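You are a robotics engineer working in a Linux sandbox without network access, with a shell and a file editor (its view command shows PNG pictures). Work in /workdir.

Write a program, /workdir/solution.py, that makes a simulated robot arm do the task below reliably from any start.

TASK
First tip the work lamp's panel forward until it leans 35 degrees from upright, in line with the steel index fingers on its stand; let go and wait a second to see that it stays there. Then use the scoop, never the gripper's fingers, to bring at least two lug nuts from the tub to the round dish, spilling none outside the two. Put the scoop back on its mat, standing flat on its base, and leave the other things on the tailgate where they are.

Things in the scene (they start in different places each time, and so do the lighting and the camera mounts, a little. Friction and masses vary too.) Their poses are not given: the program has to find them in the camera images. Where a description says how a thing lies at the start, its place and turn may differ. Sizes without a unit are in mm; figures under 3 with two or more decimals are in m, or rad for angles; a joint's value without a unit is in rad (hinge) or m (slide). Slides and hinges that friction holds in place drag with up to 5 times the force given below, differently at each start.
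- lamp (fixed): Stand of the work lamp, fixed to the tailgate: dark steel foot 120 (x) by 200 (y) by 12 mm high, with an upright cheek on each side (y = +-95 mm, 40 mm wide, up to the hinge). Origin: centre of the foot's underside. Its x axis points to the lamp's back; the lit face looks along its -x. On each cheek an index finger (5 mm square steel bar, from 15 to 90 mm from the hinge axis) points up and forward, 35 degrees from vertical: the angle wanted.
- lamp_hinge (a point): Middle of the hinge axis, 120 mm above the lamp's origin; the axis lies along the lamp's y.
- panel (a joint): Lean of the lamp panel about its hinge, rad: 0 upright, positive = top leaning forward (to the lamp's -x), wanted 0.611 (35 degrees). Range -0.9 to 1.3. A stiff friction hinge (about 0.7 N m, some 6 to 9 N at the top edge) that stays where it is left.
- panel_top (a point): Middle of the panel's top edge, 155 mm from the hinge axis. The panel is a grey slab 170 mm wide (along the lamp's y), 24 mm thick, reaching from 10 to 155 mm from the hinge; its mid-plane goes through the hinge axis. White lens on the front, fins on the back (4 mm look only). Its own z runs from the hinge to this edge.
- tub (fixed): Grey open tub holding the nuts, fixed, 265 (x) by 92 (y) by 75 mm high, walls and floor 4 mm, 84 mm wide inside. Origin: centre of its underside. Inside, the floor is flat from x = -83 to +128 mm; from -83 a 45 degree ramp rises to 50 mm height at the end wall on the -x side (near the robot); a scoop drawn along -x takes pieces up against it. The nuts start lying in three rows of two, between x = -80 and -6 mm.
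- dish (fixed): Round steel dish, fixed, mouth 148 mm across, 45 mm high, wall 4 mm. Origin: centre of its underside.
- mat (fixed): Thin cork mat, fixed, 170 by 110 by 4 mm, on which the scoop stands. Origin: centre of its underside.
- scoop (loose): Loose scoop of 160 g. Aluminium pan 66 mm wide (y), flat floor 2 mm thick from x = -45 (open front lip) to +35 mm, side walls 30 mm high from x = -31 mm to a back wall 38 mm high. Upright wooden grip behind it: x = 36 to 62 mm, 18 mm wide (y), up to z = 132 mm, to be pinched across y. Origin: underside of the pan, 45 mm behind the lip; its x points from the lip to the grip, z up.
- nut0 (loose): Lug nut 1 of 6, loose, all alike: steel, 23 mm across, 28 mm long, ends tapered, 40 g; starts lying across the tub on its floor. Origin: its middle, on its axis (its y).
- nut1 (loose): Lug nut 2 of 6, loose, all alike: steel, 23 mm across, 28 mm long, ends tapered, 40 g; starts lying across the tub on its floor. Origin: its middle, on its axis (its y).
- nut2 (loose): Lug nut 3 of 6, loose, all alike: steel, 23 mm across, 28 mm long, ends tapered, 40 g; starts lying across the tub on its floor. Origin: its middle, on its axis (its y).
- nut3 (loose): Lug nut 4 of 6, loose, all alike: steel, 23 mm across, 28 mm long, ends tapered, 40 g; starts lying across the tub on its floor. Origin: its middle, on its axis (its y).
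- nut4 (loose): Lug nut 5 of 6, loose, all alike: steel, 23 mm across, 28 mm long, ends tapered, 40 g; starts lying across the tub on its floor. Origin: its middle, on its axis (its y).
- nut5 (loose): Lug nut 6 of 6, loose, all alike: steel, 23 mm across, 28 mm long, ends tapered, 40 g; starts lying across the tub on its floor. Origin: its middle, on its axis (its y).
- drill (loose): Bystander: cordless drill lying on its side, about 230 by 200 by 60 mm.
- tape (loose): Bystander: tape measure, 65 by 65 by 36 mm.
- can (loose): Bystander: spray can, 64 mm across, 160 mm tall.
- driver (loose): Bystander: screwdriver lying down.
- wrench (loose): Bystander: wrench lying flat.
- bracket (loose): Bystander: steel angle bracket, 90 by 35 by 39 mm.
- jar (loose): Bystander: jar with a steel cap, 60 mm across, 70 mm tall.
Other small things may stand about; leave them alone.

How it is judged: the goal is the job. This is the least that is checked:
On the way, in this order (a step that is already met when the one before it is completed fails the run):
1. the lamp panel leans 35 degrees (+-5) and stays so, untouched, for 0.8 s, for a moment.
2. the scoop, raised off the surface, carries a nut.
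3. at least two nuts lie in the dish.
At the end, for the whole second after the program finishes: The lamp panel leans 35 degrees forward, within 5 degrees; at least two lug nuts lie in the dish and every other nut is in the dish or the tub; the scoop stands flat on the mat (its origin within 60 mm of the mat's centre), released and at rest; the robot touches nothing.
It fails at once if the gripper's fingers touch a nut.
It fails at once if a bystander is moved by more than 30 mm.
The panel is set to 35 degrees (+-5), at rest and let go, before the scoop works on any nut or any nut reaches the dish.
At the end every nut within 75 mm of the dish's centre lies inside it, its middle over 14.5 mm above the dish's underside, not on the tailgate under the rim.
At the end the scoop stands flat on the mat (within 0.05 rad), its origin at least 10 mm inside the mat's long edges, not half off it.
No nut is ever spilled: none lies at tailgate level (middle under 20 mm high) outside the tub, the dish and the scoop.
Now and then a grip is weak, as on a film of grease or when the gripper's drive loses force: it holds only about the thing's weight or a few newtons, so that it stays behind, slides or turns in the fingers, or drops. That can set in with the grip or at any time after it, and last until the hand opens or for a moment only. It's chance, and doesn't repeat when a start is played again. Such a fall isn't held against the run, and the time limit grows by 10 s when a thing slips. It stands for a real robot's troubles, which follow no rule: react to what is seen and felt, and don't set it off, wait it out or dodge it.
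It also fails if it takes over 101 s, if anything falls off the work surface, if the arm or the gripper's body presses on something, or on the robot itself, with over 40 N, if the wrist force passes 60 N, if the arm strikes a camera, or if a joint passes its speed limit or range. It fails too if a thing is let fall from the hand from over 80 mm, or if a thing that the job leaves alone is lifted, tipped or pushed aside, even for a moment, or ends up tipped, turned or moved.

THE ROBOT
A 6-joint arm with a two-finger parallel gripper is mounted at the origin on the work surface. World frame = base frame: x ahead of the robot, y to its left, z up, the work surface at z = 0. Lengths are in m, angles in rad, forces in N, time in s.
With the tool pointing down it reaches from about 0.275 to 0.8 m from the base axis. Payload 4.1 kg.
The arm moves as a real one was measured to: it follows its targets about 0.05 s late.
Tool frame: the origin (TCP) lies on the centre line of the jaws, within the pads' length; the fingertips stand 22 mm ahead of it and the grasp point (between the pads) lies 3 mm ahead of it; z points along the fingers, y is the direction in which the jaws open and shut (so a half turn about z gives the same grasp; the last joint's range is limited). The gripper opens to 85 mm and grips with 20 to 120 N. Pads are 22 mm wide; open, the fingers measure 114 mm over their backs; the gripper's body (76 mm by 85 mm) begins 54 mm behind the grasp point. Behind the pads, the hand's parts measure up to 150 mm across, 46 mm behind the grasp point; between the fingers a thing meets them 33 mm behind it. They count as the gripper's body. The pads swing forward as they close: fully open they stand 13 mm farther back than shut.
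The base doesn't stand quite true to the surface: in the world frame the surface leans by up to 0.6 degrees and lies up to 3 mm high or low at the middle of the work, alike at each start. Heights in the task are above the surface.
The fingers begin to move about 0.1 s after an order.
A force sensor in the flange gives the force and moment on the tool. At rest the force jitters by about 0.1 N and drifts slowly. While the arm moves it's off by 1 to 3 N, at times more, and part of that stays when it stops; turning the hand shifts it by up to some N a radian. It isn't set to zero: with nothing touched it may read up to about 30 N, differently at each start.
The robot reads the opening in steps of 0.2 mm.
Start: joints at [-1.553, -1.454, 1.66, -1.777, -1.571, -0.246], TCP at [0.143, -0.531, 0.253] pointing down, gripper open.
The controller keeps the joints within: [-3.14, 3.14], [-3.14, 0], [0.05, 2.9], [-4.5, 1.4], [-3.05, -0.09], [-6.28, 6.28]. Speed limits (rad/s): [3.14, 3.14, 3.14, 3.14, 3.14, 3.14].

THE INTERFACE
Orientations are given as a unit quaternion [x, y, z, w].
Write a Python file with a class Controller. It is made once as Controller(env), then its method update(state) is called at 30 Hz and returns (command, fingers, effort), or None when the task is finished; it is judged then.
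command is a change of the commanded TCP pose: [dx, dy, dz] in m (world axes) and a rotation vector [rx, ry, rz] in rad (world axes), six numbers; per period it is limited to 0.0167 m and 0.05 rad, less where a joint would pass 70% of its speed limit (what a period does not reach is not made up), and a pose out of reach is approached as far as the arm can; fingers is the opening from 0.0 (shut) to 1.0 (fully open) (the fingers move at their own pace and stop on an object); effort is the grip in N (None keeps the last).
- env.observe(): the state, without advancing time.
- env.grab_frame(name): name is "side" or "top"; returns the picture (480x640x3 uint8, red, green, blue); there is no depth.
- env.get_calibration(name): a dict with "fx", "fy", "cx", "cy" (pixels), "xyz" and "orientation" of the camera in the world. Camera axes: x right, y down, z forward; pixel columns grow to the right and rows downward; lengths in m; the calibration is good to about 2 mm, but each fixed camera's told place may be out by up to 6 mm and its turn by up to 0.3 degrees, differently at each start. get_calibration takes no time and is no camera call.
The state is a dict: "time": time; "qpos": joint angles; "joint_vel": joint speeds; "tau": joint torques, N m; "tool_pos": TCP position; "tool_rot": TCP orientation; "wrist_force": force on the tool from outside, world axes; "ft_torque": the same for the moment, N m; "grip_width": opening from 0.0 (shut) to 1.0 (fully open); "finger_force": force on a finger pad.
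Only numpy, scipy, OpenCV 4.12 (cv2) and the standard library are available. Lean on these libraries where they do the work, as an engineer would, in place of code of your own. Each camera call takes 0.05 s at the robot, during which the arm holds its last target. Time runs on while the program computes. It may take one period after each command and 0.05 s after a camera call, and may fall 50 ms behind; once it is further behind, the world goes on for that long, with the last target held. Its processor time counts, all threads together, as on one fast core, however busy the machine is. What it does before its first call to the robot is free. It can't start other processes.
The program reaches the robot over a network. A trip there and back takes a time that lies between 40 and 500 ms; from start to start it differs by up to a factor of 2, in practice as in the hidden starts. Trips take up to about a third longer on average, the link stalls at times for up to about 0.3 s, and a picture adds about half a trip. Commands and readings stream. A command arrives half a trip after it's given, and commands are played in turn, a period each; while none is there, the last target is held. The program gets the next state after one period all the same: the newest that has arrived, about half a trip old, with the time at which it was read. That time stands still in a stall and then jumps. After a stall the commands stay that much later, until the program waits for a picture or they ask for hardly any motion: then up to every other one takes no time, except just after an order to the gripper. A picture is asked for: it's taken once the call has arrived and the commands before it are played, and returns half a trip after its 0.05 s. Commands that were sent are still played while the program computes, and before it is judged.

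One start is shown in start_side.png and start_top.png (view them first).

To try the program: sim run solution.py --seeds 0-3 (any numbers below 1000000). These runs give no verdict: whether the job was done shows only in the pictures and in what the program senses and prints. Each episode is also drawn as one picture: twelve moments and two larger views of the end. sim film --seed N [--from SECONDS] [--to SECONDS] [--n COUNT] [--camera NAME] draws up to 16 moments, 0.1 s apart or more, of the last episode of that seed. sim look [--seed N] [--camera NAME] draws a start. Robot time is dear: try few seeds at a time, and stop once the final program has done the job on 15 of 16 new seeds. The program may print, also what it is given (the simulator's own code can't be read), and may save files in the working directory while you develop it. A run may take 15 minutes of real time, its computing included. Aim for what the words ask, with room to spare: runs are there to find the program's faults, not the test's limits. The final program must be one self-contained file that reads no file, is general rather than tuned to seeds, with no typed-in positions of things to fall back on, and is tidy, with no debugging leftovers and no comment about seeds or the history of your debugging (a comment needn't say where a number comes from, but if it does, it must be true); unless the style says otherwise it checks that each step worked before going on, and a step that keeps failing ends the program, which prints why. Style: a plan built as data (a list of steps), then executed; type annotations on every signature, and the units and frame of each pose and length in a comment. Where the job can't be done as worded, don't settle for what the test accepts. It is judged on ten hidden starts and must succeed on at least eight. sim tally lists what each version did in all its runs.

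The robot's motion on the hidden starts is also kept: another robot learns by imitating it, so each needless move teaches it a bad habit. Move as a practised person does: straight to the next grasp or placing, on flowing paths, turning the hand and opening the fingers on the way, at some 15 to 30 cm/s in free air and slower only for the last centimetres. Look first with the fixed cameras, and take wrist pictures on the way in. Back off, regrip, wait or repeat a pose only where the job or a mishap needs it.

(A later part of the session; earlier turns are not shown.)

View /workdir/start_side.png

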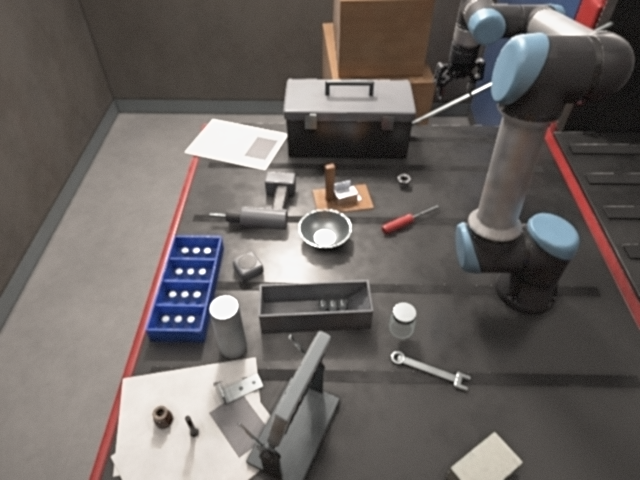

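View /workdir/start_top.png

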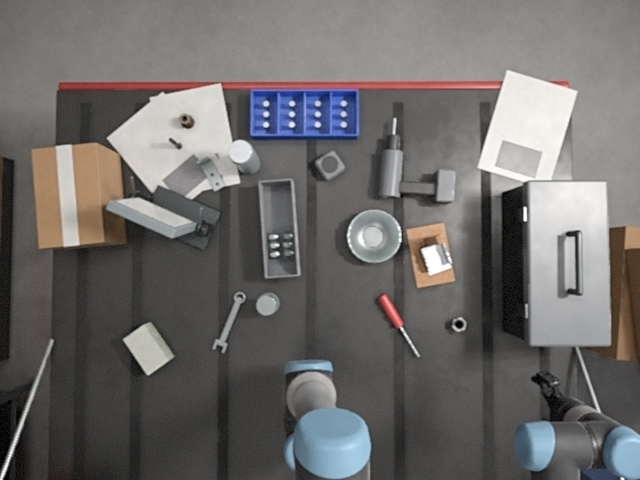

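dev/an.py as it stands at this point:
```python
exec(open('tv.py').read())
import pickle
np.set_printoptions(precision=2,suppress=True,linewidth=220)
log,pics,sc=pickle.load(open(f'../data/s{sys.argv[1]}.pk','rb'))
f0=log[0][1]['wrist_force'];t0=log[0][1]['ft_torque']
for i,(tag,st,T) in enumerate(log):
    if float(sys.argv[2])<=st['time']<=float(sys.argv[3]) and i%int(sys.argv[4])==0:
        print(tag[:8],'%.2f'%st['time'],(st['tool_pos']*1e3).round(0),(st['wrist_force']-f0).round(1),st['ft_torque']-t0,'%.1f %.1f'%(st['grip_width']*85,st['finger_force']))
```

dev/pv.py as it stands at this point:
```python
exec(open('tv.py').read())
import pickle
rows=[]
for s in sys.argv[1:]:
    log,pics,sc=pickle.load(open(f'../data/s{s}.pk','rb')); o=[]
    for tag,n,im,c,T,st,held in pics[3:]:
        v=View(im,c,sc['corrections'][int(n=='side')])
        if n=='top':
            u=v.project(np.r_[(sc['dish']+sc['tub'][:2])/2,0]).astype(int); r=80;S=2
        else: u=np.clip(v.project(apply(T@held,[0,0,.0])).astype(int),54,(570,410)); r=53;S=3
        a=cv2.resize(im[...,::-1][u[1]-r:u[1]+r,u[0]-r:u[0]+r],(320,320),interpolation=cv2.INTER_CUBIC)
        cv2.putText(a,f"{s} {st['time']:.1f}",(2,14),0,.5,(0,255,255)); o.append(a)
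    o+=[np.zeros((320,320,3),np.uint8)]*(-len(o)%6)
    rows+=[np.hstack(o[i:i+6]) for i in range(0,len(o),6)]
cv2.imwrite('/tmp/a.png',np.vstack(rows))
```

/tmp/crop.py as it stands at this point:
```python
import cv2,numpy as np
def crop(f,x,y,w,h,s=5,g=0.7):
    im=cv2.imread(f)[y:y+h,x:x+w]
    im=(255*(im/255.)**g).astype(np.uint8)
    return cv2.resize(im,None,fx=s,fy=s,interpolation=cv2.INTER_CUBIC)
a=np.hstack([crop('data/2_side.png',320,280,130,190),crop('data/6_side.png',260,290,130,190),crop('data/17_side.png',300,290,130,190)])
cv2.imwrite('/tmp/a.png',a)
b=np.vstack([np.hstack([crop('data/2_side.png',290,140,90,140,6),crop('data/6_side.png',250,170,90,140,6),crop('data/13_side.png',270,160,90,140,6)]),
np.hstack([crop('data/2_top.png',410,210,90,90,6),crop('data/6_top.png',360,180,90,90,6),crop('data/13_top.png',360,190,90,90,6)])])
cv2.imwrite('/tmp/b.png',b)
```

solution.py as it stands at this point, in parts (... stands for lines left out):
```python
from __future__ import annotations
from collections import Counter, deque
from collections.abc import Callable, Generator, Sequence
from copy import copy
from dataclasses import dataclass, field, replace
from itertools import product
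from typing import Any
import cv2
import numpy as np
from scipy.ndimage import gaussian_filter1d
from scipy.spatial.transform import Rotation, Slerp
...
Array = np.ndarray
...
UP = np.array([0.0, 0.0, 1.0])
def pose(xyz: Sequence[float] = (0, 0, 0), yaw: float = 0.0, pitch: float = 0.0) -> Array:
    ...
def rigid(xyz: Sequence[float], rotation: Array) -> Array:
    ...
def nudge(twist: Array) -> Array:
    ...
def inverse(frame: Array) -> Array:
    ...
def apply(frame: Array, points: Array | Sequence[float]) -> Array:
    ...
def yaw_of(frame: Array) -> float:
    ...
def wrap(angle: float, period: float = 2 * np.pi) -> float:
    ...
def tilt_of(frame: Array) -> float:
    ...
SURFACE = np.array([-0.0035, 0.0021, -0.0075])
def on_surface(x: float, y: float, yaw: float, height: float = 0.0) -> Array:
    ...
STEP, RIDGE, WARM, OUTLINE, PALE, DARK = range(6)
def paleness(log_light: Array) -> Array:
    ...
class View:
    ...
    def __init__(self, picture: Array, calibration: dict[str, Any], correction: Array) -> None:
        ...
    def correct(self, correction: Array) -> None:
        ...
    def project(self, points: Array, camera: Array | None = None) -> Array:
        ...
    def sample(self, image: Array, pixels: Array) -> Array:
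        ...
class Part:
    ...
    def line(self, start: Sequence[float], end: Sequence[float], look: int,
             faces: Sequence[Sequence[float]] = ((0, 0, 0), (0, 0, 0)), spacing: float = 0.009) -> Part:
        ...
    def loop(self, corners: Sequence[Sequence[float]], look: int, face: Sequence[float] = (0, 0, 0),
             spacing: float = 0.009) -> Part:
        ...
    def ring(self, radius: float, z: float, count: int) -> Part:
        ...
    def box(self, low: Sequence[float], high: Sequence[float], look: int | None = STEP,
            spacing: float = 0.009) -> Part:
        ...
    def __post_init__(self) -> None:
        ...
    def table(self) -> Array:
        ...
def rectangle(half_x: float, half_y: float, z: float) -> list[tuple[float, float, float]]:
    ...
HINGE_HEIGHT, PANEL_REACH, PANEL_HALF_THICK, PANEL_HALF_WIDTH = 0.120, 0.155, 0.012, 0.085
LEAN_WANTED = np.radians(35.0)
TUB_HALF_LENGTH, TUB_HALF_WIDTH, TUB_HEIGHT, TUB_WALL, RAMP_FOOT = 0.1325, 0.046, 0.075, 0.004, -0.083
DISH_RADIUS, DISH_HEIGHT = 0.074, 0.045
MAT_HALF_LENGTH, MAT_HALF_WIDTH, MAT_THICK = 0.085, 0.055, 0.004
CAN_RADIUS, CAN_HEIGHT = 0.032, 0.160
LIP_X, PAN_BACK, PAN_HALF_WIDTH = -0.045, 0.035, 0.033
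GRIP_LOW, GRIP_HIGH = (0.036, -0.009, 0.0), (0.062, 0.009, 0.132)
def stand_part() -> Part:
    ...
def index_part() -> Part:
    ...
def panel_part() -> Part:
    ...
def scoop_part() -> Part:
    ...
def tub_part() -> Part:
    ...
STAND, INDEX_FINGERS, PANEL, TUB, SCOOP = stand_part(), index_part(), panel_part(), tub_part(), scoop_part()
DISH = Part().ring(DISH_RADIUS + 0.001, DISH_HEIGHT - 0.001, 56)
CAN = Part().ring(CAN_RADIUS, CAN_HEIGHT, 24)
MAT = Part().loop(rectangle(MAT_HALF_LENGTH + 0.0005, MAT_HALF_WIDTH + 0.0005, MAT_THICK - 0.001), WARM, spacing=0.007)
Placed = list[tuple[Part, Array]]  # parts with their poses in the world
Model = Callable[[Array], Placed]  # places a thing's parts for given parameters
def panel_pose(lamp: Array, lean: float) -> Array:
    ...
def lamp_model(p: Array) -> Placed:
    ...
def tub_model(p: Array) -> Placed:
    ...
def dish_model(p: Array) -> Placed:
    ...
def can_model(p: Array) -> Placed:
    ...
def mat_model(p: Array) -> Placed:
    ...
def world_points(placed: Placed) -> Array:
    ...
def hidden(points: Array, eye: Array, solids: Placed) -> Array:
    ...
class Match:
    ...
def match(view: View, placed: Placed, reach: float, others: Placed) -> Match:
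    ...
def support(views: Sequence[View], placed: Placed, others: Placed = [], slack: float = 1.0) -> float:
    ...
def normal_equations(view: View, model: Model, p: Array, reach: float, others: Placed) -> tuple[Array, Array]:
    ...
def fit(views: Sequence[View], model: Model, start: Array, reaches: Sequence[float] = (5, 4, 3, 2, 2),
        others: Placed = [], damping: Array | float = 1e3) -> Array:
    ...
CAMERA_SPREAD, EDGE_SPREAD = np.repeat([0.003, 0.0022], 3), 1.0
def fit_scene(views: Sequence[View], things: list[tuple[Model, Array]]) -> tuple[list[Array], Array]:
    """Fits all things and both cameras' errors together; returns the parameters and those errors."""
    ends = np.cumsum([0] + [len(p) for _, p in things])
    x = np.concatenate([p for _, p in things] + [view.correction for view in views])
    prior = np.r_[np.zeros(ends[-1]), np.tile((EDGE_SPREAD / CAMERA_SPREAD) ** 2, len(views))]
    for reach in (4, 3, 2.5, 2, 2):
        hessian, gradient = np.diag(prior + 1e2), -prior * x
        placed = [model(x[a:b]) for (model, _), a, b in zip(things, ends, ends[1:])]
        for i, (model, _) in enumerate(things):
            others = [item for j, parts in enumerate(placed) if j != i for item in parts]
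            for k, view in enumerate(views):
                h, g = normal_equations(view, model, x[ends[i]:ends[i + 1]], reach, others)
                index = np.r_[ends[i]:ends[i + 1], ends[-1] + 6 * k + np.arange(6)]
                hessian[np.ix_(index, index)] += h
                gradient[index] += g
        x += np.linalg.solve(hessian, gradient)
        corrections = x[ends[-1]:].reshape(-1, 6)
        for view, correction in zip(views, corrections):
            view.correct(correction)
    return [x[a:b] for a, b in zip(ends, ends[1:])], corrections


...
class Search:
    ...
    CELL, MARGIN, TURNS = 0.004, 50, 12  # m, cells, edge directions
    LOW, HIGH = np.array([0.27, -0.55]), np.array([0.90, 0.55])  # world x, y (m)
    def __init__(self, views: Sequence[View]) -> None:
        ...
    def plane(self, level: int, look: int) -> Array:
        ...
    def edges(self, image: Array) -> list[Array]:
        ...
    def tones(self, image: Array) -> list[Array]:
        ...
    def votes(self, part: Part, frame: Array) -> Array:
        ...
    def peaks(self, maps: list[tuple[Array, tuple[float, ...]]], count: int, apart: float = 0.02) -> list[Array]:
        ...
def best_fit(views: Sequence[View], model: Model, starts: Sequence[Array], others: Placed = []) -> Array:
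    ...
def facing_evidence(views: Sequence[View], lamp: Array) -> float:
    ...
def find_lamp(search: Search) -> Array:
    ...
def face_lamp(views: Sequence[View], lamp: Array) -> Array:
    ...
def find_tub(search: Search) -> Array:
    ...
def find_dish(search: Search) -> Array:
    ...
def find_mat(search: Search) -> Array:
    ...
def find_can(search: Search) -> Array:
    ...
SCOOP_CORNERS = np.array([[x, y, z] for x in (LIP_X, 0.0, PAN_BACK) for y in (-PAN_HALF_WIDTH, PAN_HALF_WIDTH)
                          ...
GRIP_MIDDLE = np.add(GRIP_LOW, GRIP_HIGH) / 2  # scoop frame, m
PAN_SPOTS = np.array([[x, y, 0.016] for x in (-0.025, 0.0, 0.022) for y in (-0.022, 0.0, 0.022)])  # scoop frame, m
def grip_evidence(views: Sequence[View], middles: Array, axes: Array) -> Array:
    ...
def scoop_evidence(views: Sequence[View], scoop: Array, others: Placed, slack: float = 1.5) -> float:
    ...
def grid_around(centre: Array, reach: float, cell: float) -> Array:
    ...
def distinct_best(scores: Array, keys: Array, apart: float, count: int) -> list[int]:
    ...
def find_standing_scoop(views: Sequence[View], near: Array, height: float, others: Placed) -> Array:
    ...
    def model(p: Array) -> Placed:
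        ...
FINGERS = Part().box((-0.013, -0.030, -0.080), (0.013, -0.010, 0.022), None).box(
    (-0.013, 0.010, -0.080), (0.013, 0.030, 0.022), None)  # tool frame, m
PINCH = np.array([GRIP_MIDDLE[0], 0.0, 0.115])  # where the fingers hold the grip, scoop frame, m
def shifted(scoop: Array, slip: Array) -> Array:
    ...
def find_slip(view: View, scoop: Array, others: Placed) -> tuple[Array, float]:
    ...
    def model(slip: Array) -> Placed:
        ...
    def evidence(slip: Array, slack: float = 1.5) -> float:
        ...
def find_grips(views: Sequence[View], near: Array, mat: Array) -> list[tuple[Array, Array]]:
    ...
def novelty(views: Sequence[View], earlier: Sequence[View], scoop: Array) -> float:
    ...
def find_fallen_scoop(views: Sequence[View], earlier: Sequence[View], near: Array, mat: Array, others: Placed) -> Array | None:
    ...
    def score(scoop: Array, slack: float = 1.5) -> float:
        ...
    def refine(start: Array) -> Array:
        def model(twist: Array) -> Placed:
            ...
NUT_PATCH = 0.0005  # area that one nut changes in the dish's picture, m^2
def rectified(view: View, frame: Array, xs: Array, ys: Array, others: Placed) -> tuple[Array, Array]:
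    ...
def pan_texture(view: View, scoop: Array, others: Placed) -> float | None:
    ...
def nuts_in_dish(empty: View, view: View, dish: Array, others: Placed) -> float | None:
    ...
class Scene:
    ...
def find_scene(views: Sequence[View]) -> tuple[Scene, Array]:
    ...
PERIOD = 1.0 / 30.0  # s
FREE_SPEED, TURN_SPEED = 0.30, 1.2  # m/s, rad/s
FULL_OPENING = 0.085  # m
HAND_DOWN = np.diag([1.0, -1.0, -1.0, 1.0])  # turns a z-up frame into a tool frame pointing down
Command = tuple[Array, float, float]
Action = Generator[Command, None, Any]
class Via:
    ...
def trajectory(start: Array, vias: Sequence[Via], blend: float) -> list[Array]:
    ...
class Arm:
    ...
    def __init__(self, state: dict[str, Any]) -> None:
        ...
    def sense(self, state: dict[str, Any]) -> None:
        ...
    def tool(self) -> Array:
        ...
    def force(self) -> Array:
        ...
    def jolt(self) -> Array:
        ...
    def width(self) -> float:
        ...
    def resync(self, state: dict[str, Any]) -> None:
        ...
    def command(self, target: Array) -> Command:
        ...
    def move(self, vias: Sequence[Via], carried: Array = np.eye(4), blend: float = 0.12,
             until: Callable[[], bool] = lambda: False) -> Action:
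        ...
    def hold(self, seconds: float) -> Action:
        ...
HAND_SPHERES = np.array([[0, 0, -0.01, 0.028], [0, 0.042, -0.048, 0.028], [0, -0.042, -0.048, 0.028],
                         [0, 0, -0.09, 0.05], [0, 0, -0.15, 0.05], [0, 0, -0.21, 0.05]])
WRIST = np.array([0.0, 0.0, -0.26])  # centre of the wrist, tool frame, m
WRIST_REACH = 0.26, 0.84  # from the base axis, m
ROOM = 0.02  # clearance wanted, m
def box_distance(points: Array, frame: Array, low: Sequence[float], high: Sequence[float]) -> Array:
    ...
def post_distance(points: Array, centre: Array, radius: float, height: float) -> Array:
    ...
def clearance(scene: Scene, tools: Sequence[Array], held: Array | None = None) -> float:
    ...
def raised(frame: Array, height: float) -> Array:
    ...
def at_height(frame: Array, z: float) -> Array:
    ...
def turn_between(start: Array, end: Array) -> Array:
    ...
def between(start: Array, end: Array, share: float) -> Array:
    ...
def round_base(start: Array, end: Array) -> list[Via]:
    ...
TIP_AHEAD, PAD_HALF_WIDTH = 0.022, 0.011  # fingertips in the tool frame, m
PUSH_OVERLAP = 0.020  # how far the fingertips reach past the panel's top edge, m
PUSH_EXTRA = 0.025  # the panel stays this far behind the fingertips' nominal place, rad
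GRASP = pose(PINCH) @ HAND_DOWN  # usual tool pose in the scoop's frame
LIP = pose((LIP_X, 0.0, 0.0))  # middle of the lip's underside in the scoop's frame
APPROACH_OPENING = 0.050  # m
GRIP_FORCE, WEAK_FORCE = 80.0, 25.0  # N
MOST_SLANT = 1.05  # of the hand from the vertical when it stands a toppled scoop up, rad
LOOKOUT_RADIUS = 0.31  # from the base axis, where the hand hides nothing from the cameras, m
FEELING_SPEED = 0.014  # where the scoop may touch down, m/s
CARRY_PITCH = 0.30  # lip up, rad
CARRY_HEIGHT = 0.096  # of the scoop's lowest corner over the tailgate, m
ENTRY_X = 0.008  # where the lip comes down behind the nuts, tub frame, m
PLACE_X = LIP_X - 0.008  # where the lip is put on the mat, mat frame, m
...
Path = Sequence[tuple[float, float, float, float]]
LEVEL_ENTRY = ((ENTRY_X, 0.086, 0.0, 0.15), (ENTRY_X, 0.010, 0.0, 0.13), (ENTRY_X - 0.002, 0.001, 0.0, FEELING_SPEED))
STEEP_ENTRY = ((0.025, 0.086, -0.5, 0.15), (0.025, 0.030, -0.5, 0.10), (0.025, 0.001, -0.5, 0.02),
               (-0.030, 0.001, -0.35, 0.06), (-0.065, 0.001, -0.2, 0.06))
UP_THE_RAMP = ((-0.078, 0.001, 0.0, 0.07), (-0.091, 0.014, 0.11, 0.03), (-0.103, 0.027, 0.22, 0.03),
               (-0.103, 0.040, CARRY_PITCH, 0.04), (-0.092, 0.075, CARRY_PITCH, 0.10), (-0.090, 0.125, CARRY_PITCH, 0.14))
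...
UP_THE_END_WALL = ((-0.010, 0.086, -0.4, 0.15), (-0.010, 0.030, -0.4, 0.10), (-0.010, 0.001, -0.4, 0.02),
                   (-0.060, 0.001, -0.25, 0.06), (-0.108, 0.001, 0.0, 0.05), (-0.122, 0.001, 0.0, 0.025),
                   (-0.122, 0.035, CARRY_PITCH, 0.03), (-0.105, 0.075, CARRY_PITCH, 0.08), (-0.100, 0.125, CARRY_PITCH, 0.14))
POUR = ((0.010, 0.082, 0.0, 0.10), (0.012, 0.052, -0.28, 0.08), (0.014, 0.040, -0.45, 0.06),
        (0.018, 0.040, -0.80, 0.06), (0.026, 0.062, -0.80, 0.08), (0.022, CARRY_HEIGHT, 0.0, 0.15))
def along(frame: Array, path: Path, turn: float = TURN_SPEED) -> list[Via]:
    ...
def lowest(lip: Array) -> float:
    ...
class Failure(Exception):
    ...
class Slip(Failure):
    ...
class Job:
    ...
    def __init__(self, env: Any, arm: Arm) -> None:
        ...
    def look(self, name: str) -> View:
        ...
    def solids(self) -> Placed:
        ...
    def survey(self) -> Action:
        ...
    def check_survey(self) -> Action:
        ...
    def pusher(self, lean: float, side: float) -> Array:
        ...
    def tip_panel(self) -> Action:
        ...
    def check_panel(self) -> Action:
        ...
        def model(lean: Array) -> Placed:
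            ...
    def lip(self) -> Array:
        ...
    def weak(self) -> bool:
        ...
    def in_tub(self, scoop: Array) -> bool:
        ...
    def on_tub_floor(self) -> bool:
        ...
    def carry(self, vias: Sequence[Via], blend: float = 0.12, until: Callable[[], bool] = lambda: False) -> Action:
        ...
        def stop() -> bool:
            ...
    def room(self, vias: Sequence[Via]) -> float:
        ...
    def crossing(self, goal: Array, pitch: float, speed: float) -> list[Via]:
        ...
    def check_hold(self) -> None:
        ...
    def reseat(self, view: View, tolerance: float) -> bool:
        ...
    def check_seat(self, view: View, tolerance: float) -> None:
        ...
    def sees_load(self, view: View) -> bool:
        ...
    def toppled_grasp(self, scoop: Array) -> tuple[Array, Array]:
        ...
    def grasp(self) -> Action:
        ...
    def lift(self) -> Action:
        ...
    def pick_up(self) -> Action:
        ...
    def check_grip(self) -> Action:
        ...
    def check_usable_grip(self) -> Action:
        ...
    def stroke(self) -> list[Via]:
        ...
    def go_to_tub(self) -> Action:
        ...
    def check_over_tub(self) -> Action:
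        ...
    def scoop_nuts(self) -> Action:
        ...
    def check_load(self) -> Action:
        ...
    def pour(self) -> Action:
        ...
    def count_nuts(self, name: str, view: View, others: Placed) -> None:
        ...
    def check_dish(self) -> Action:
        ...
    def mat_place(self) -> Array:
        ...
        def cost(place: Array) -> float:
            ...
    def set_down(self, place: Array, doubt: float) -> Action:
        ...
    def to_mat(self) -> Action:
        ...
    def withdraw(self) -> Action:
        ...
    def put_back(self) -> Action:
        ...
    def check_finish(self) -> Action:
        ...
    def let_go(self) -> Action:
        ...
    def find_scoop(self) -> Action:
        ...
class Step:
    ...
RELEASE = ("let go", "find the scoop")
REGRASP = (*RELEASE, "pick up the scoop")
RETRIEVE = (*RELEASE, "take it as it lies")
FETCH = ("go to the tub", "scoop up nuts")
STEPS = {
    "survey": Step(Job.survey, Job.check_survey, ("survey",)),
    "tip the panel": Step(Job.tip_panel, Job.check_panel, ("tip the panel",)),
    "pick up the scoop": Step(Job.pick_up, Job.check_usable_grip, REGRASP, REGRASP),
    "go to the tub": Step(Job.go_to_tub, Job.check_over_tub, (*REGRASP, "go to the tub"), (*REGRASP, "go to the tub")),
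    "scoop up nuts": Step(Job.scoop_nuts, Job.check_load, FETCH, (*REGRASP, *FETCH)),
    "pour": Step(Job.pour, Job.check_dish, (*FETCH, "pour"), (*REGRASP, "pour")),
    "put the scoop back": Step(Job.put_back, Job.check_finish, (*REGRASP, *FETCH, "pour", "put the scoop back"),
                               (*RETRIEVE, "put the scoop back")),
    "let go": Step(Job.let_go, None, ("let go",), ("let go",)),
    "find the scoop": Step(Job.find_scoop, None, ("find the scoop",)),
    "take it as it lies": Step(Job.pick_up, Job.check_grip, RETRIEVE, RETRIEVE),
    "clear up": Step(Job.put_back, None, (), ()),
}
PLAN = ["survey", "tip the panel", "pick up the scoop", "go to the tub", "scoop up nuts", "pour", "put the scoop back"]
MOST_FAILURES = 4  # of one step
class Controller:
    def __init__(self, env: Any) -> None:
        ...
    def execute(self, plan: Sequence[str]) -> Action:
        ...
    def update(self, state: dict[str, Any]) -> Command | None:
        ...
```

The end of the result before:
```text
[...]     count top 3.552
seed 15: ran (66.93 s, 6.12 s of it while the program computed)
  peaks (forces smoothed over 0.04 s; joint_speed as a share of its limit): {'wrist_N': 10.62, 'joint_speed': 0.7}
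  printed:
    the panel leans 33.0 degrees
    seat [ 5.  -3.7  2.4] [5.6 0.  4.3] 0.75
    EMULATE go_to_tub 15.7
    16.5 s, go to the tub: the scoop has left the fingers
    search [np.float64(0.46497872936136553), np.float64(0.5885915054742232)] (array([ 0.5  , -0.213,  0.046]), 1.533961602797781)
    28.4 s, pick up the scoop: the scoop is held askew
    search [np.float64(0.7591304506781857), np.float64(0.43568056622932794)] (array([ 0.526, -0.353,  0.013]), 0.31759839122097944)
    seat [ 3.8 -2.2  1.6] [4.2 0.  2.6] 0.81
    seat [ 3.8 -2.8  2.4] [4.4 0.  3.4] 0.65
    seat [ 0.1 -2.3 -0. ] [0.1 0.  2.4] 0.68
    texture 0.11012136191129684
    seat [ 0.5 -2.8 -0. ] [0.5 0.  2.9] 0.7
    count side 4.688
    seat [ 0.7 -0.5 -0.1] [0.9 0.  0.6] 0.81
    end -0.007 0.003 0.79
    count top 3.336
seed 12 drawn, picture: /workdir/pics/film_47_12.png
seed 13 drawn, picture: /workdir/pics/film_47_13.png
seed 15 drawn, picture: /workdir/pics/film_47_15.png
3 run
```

```bash
cd /workdir; sim film --seed 15 --from 24 --to 46 --n 16; cd dev; python3 an.py 15 28 44 12;  python3 an.py 12 25.5 27 3
```

View /workdir/pics/film_47_12.png

```text
picture: /workdir/pics/part_1_15.png
let_go 28.11 [ 554. -305.   48.] [-0.5 -0.3 -0.7] [-0.76 -0.09 -0.02] 26.5 78.6
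let_go 28.77 [ 554. -305.   56.] [-0.4 -0.4 -1. ] [-0.84 -0.1  -0.02] 26.5 78.7
let_go 29.18 [ 554. -305.  105.] [-0.1 -0.7 -0.1] [-0.81 -0.08 -0.02] 26.5 78.6
let_go 29.57 [ 554. -305.  164.] [-0.9  0.1 -1.1] [-0.81 -0.08 -0.02] 26.5 78.6
let_go 29.96 [ 554. -305.  221.] [-0.6  0.5 -0.6] [-0.77 -0.07 -0.01] 26.5 78.6
let_go 30.38 [ 558. -325.  247.] [-0.3  0.2 -0.4] [-0.46  0.02  0.01] 26.5 78.6
let_go 30.77 [ 559. -347.  251.] [-0.4  0.  -1.3] [0.04 0.23 0.01] 26.5 78.6
let_go 31.18 [ 556. -361.  254.] [-0.2  0.4 -1.4] [0.53 0.49 0.03] 26.5 78.6
let_go 31.56 [ 548. -367.  252.] [-0.2  0.4 -1.8] [0.94 0.76 0.04] 26.5 78.6
let_go 31.98 [ 534. -368.  244.] [-0.7  0.  -2.3] [1.27 1.03 0.07] 26.5 78.6
let_go 32.38 [ 524. -367.  205.] [-0.3 -0.8 -3.2] [1.42 1.19 0.07] 26.5 78.6
let_go 32.77 [ 524. -367.  156.] [-0.8 -0.7 -3.5] [1.48 1.25 0.08] 26.5 78.6
let_go 33.40 [ 524. -367.  149.] [-0.6  0.3 -3.4] [1.51 1.28 0.08] 26.5 78.6
let_go 33.80 [ 524. -367.  127.] [-1.1 -0.6 -3.2] [1.42 1.18 0.09] 26.5 78.6
let_go 34.20 [ 524. -367.  121.] [-0.6 -0.7 -2.8] [1.42 1.2  0.08] 26.5 78.6
let_go 34.60 [ 524. -367.  116.] [-0.6 -0.5 -2.4] [1.42 1.18 0.08] 26.5 78.6
let_go 35.00 [ 524. -367.  112.] [-0.7 -0.2 -2.9] [1.42 1.19 0.08] 26.5 78.6
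let_go 35.40 [ 524. -367.  106.] [-1.1 -0.3 -2.9] [1.42 1.2  0.09] 26.5 78.6
let_go 35.79 [ 524. -367.  105.] [-0.9  0.1 -1.2] [1.16 0.98 0.08] 43.4 0.0
let_go 36.20 [ 523. -365.  106.] [-0.9 -0.5 -1.5] [1.16 0.98 0.08] 50.1 0.0
let_go 36.60 [ 517. -358.  111.] [-0.5 -1.1 -2. ] [1.18 0.98 0.07] 50.1 0.0
let_go 37.00 [ 502. -343.  123.] [-0.7 -1.  -1.7] [1.16 0.97 0.09] 50.1 0.0
let_go 37.40 [ 488. -328.  135.] [-0.6 -0.9 -1.6] [1.17 0.98 0.08] 50.1 0.0
let_go 37.79 [ 474. -312.  147.] [-0.6 -0.6 -1.4] [1.17 0.98 0.08] 50.1 0.0
find_sco 38.19 [ 461. -298.  158.] [-1.  -0.7 -1.5] [1.16 0.99 0.07] 50.1 0.0
find_sco 38.60 [ 458. -295.  160.] [-0.4 -0.7 -2.1] [1.16 0.97 0.09] 50.1 0.0
find_sco 39.00 [ 431. -265.  194.] [-0.8  0.2 -2.3] [1.27 1.08 0.1 ] 50.1 0.0
find_sco 39.40 [ 397. -246.  264.] [-0.2  0.5 -1.3] [1.01 0.8  0.09] 50.1 0.0
find_sco 39.79 [ 329. -216.  281.] [-1.7  0.4  0.4] [0.6  0.47 0.04] 50.1 0.0
pick_up 42.67 [ 262. -186.  296.] [-1.4  0.1 -0. ] [0.11 0.01 0.01] 50.1 0.0
pick_up 43.08 [ 269. -190.  297.] [-2.7  0.7  0.4] [0.19 0.13 0.02] 50.1 0.0
pick_up 43.48 [ 349. -243.  287.] [-3.4  0.2  0.1] [ 0.09 -0.05  0.03] 50.1 0.0
pick_up 43.88 [ 441. -302.  239.] [-3.1  0.4  0.2] [ 0.11 -0.06  0.06] 50.1 0.0
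pick_up 25.52 [ 716. -176.   74.] [ 1.1 -1.5  0.7] [ 0.23 -0.49 -0.35] 50.1 0.0
pick_up 25.60 [ 715. -177.   72.] [ 1.7 -1.2  0.9] [ 0.22 -0.49 -0.34] 50.1 0.0
pick_up 25.72 [ 715. -177.   69.] [ 1.5 -0.9  0.5] [ 0.24 -0.51 -0.34] 50.1 0.0
pick_up 25.82 [ 714. -177.   67.] [ 1.2 -1.1  0.5] [ 0.24 -0.5  -0.34] 50.1 0.0
pick_up 25.92 [ 713. -177.   64.] [ 1.3 -0.7  0.6] [ 0.24 -0.49 -0.33] 50.1 0.0
pick_up 26.00 [ 713. -178.   62.] [ 1.5 -1.   0.3] [ 0.23 -0.49 -0.35] 50.1 0.0
pick_up 26.12 [ 712. -178.   59.] [ 1.9 -1.7  0.2] [ 0.24 -0.48 -0.35] 50.1 0.0
pick_up 26.21 [ 711. -178.   57.] [ 1.6 -1.6  0.7] [ 0.26 -0.49 -0.37] 50.1 0.0
pick_up 26.31 [ 711. -179.   55.] [ 2.5  0.9 12.2] [ 0.85  0.01 -0.52] 50.1 4.7
pick_up 26.42 [ 710. -179.   54.] [ 1.   4.1 27.9] [ 1.65  1.57 -0.75] 50.1 12.0
pick_up 26.51 [ 710. -179.   54.] [-0.2  7.1 41.7] [ 2.39  2.91 -0.95] 50.1 18.3
find_sco 26.61 [ 710. -179.   55.] [ 1.7  3.1 19.4] [ 1.39  0.78 -0.67] 50.1 8.2
find_sco 26.72 [ 712. -178.   60.] [ 1.9 -0.8  2.4] [ 0.21 -0.5  -0.33] 50.1 0.0
find_sco 26.81 [ 712. -178.   60.] [ 1.3 -1.3 -0.1] [ 0.22 -0.48 -0.34] 50.1 0.0
find_sco 26.91 [ 712. -178.   61.] [ 1.1 -1.8  0.2] [ 0.23 -0.49 -0.34] 50.1 0.0
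```

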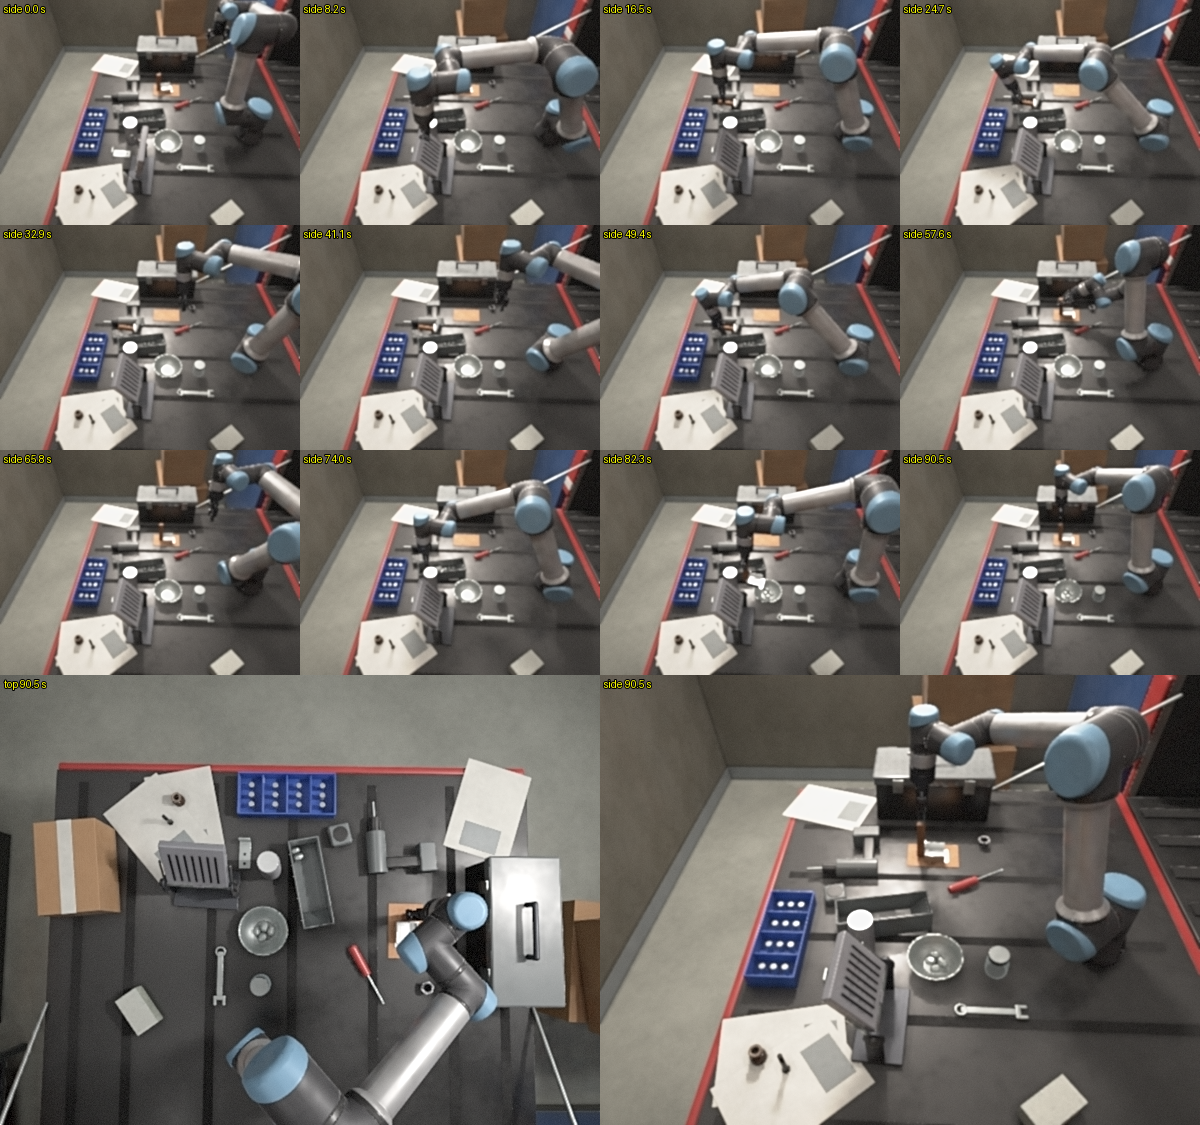

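```bash
cd /workdir/dev; cat > t7.py <<'E'
exec(open('tv.py').read())
import pickle
np.set_printoptions(precision=3,suppress=True,linewidth=220)
o=[]
for s in sys.argv[1:]:
    log,pics,sc=pickle.load(open(f'../data/s{s}.pk','rb'))
    jv=np.array([st['joint_vel'] for _,st,_ in log]); i=np.abs(jv).max(1).argmax()
    r=f"{s} jv {np.abs(jv[i]).max():.2f} j{np.abs(jv[i]).argmax()} {log[i][0]} {log[i][1]['time']:.1f}"
    if pics[-2][1]=='top':
        vs=[View(p[2],p[3],sc['corrections'][k]) for k,p in enumerate(pics[-2:])]
        l=best_fit(vs,lamp_model,[sc['lamp']+d for d in ([0,0,0,0],[.004,0,0,.03],[-.004,0,0,-.03],[0,.005,0,0],[0,-.005,0,0])]); l=fit(vs,lamp_model,l,(2,2,2))
        r+=f" lean side {np.degrees(sc['lamp'][3]):.1f} both {np.degrees(l[3]):.1f} d {(l-sc['lamp'])[:3]*1e3} sup {support(vs,lamp_model(l)):.2f}"
        u=vs[1].project(np.r_[l[:2],.15]).astype(int); u[1]=min(u[1],400)
        o.append(draw(pics[-1][2][...,::-1].copy(),vs[1],[lamp_model(l)+[(INDEX_FINGERS,on_surface(*l[:3]))]],3,(u[0]-60,u[1]-80,u[0]+60,u[1]+80)))
    print(r)
o=o[-10:];o+=[o[0]*0]*(-len(o)%5)
cv2.imwrite('/tmp/a.png',np.vstack([np.hstack(o[i:i+5]) for i in range(0,len(o),5)]))
E
python3 t7.py 1 4 5 6 7 8 9 10 12 13 14 15
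```

View /tmp/a.png

```text
1 jv 1.50 j3 go_to_tub 31.3 lean side 35.4 both 35.4 d [ 0.558 -0.186  2.411] sup 0.61
4 jv 1.18 j3 pour 25.4 lean side 33.9 both 34.2 d [-0.01   0.107  3.249] sup 0.65
5 jv 1.23 j3 pour 25.7 lean side 32.9 both 33.0 d [-0.68  -0.541  1.125] sup 0.64
6 jv 1.17 j3 pour 27.5 lean side 33.2 both 34.0 d [-0.356 -1.382  1.961] sup 0.61
7 jv 0.93 j3 pour 24.2 lean side 34.4 both 34.3 d [-0.022  0.237  4.596] sup 0.70
8 jv 1.29 j3 pour 33.8 lean side 35.8 both 33.5 d [0.534 1.102 1.172] sup 0.62
9 jv 1.22 j3 pour 27.1 lean side 35.7 both 36.6 d [-0.547  0.971 -1.378] sup 0.61
10 jv 1.70 j3 find_scoop 26.9 lean side 35.6 both 36.1 d [-0.207 -1.52   5.642] sup 0.65
12 jv 1.51 j2 find_scoop 28.1 lean side 34.4 both 34.2 d [-0.102  0.643  0.002] sup 0.65
13 jv 1.20 j3 put_back 45.7 lean side 34.7 both 34.5 d [ 0.087 -0.105 11.06 ] sup 0.67
14 jv 1.03 j3 pour 35.8 lean side 34.5 both 33.7 d [ 2.411 -1.157  2.922] sup 0.68
15 jv 2.20 j3 find_scoop 39.4 lean side 33.0 both 34.2 d [ 1.153  5.349 -8.023] sup 0.60
```

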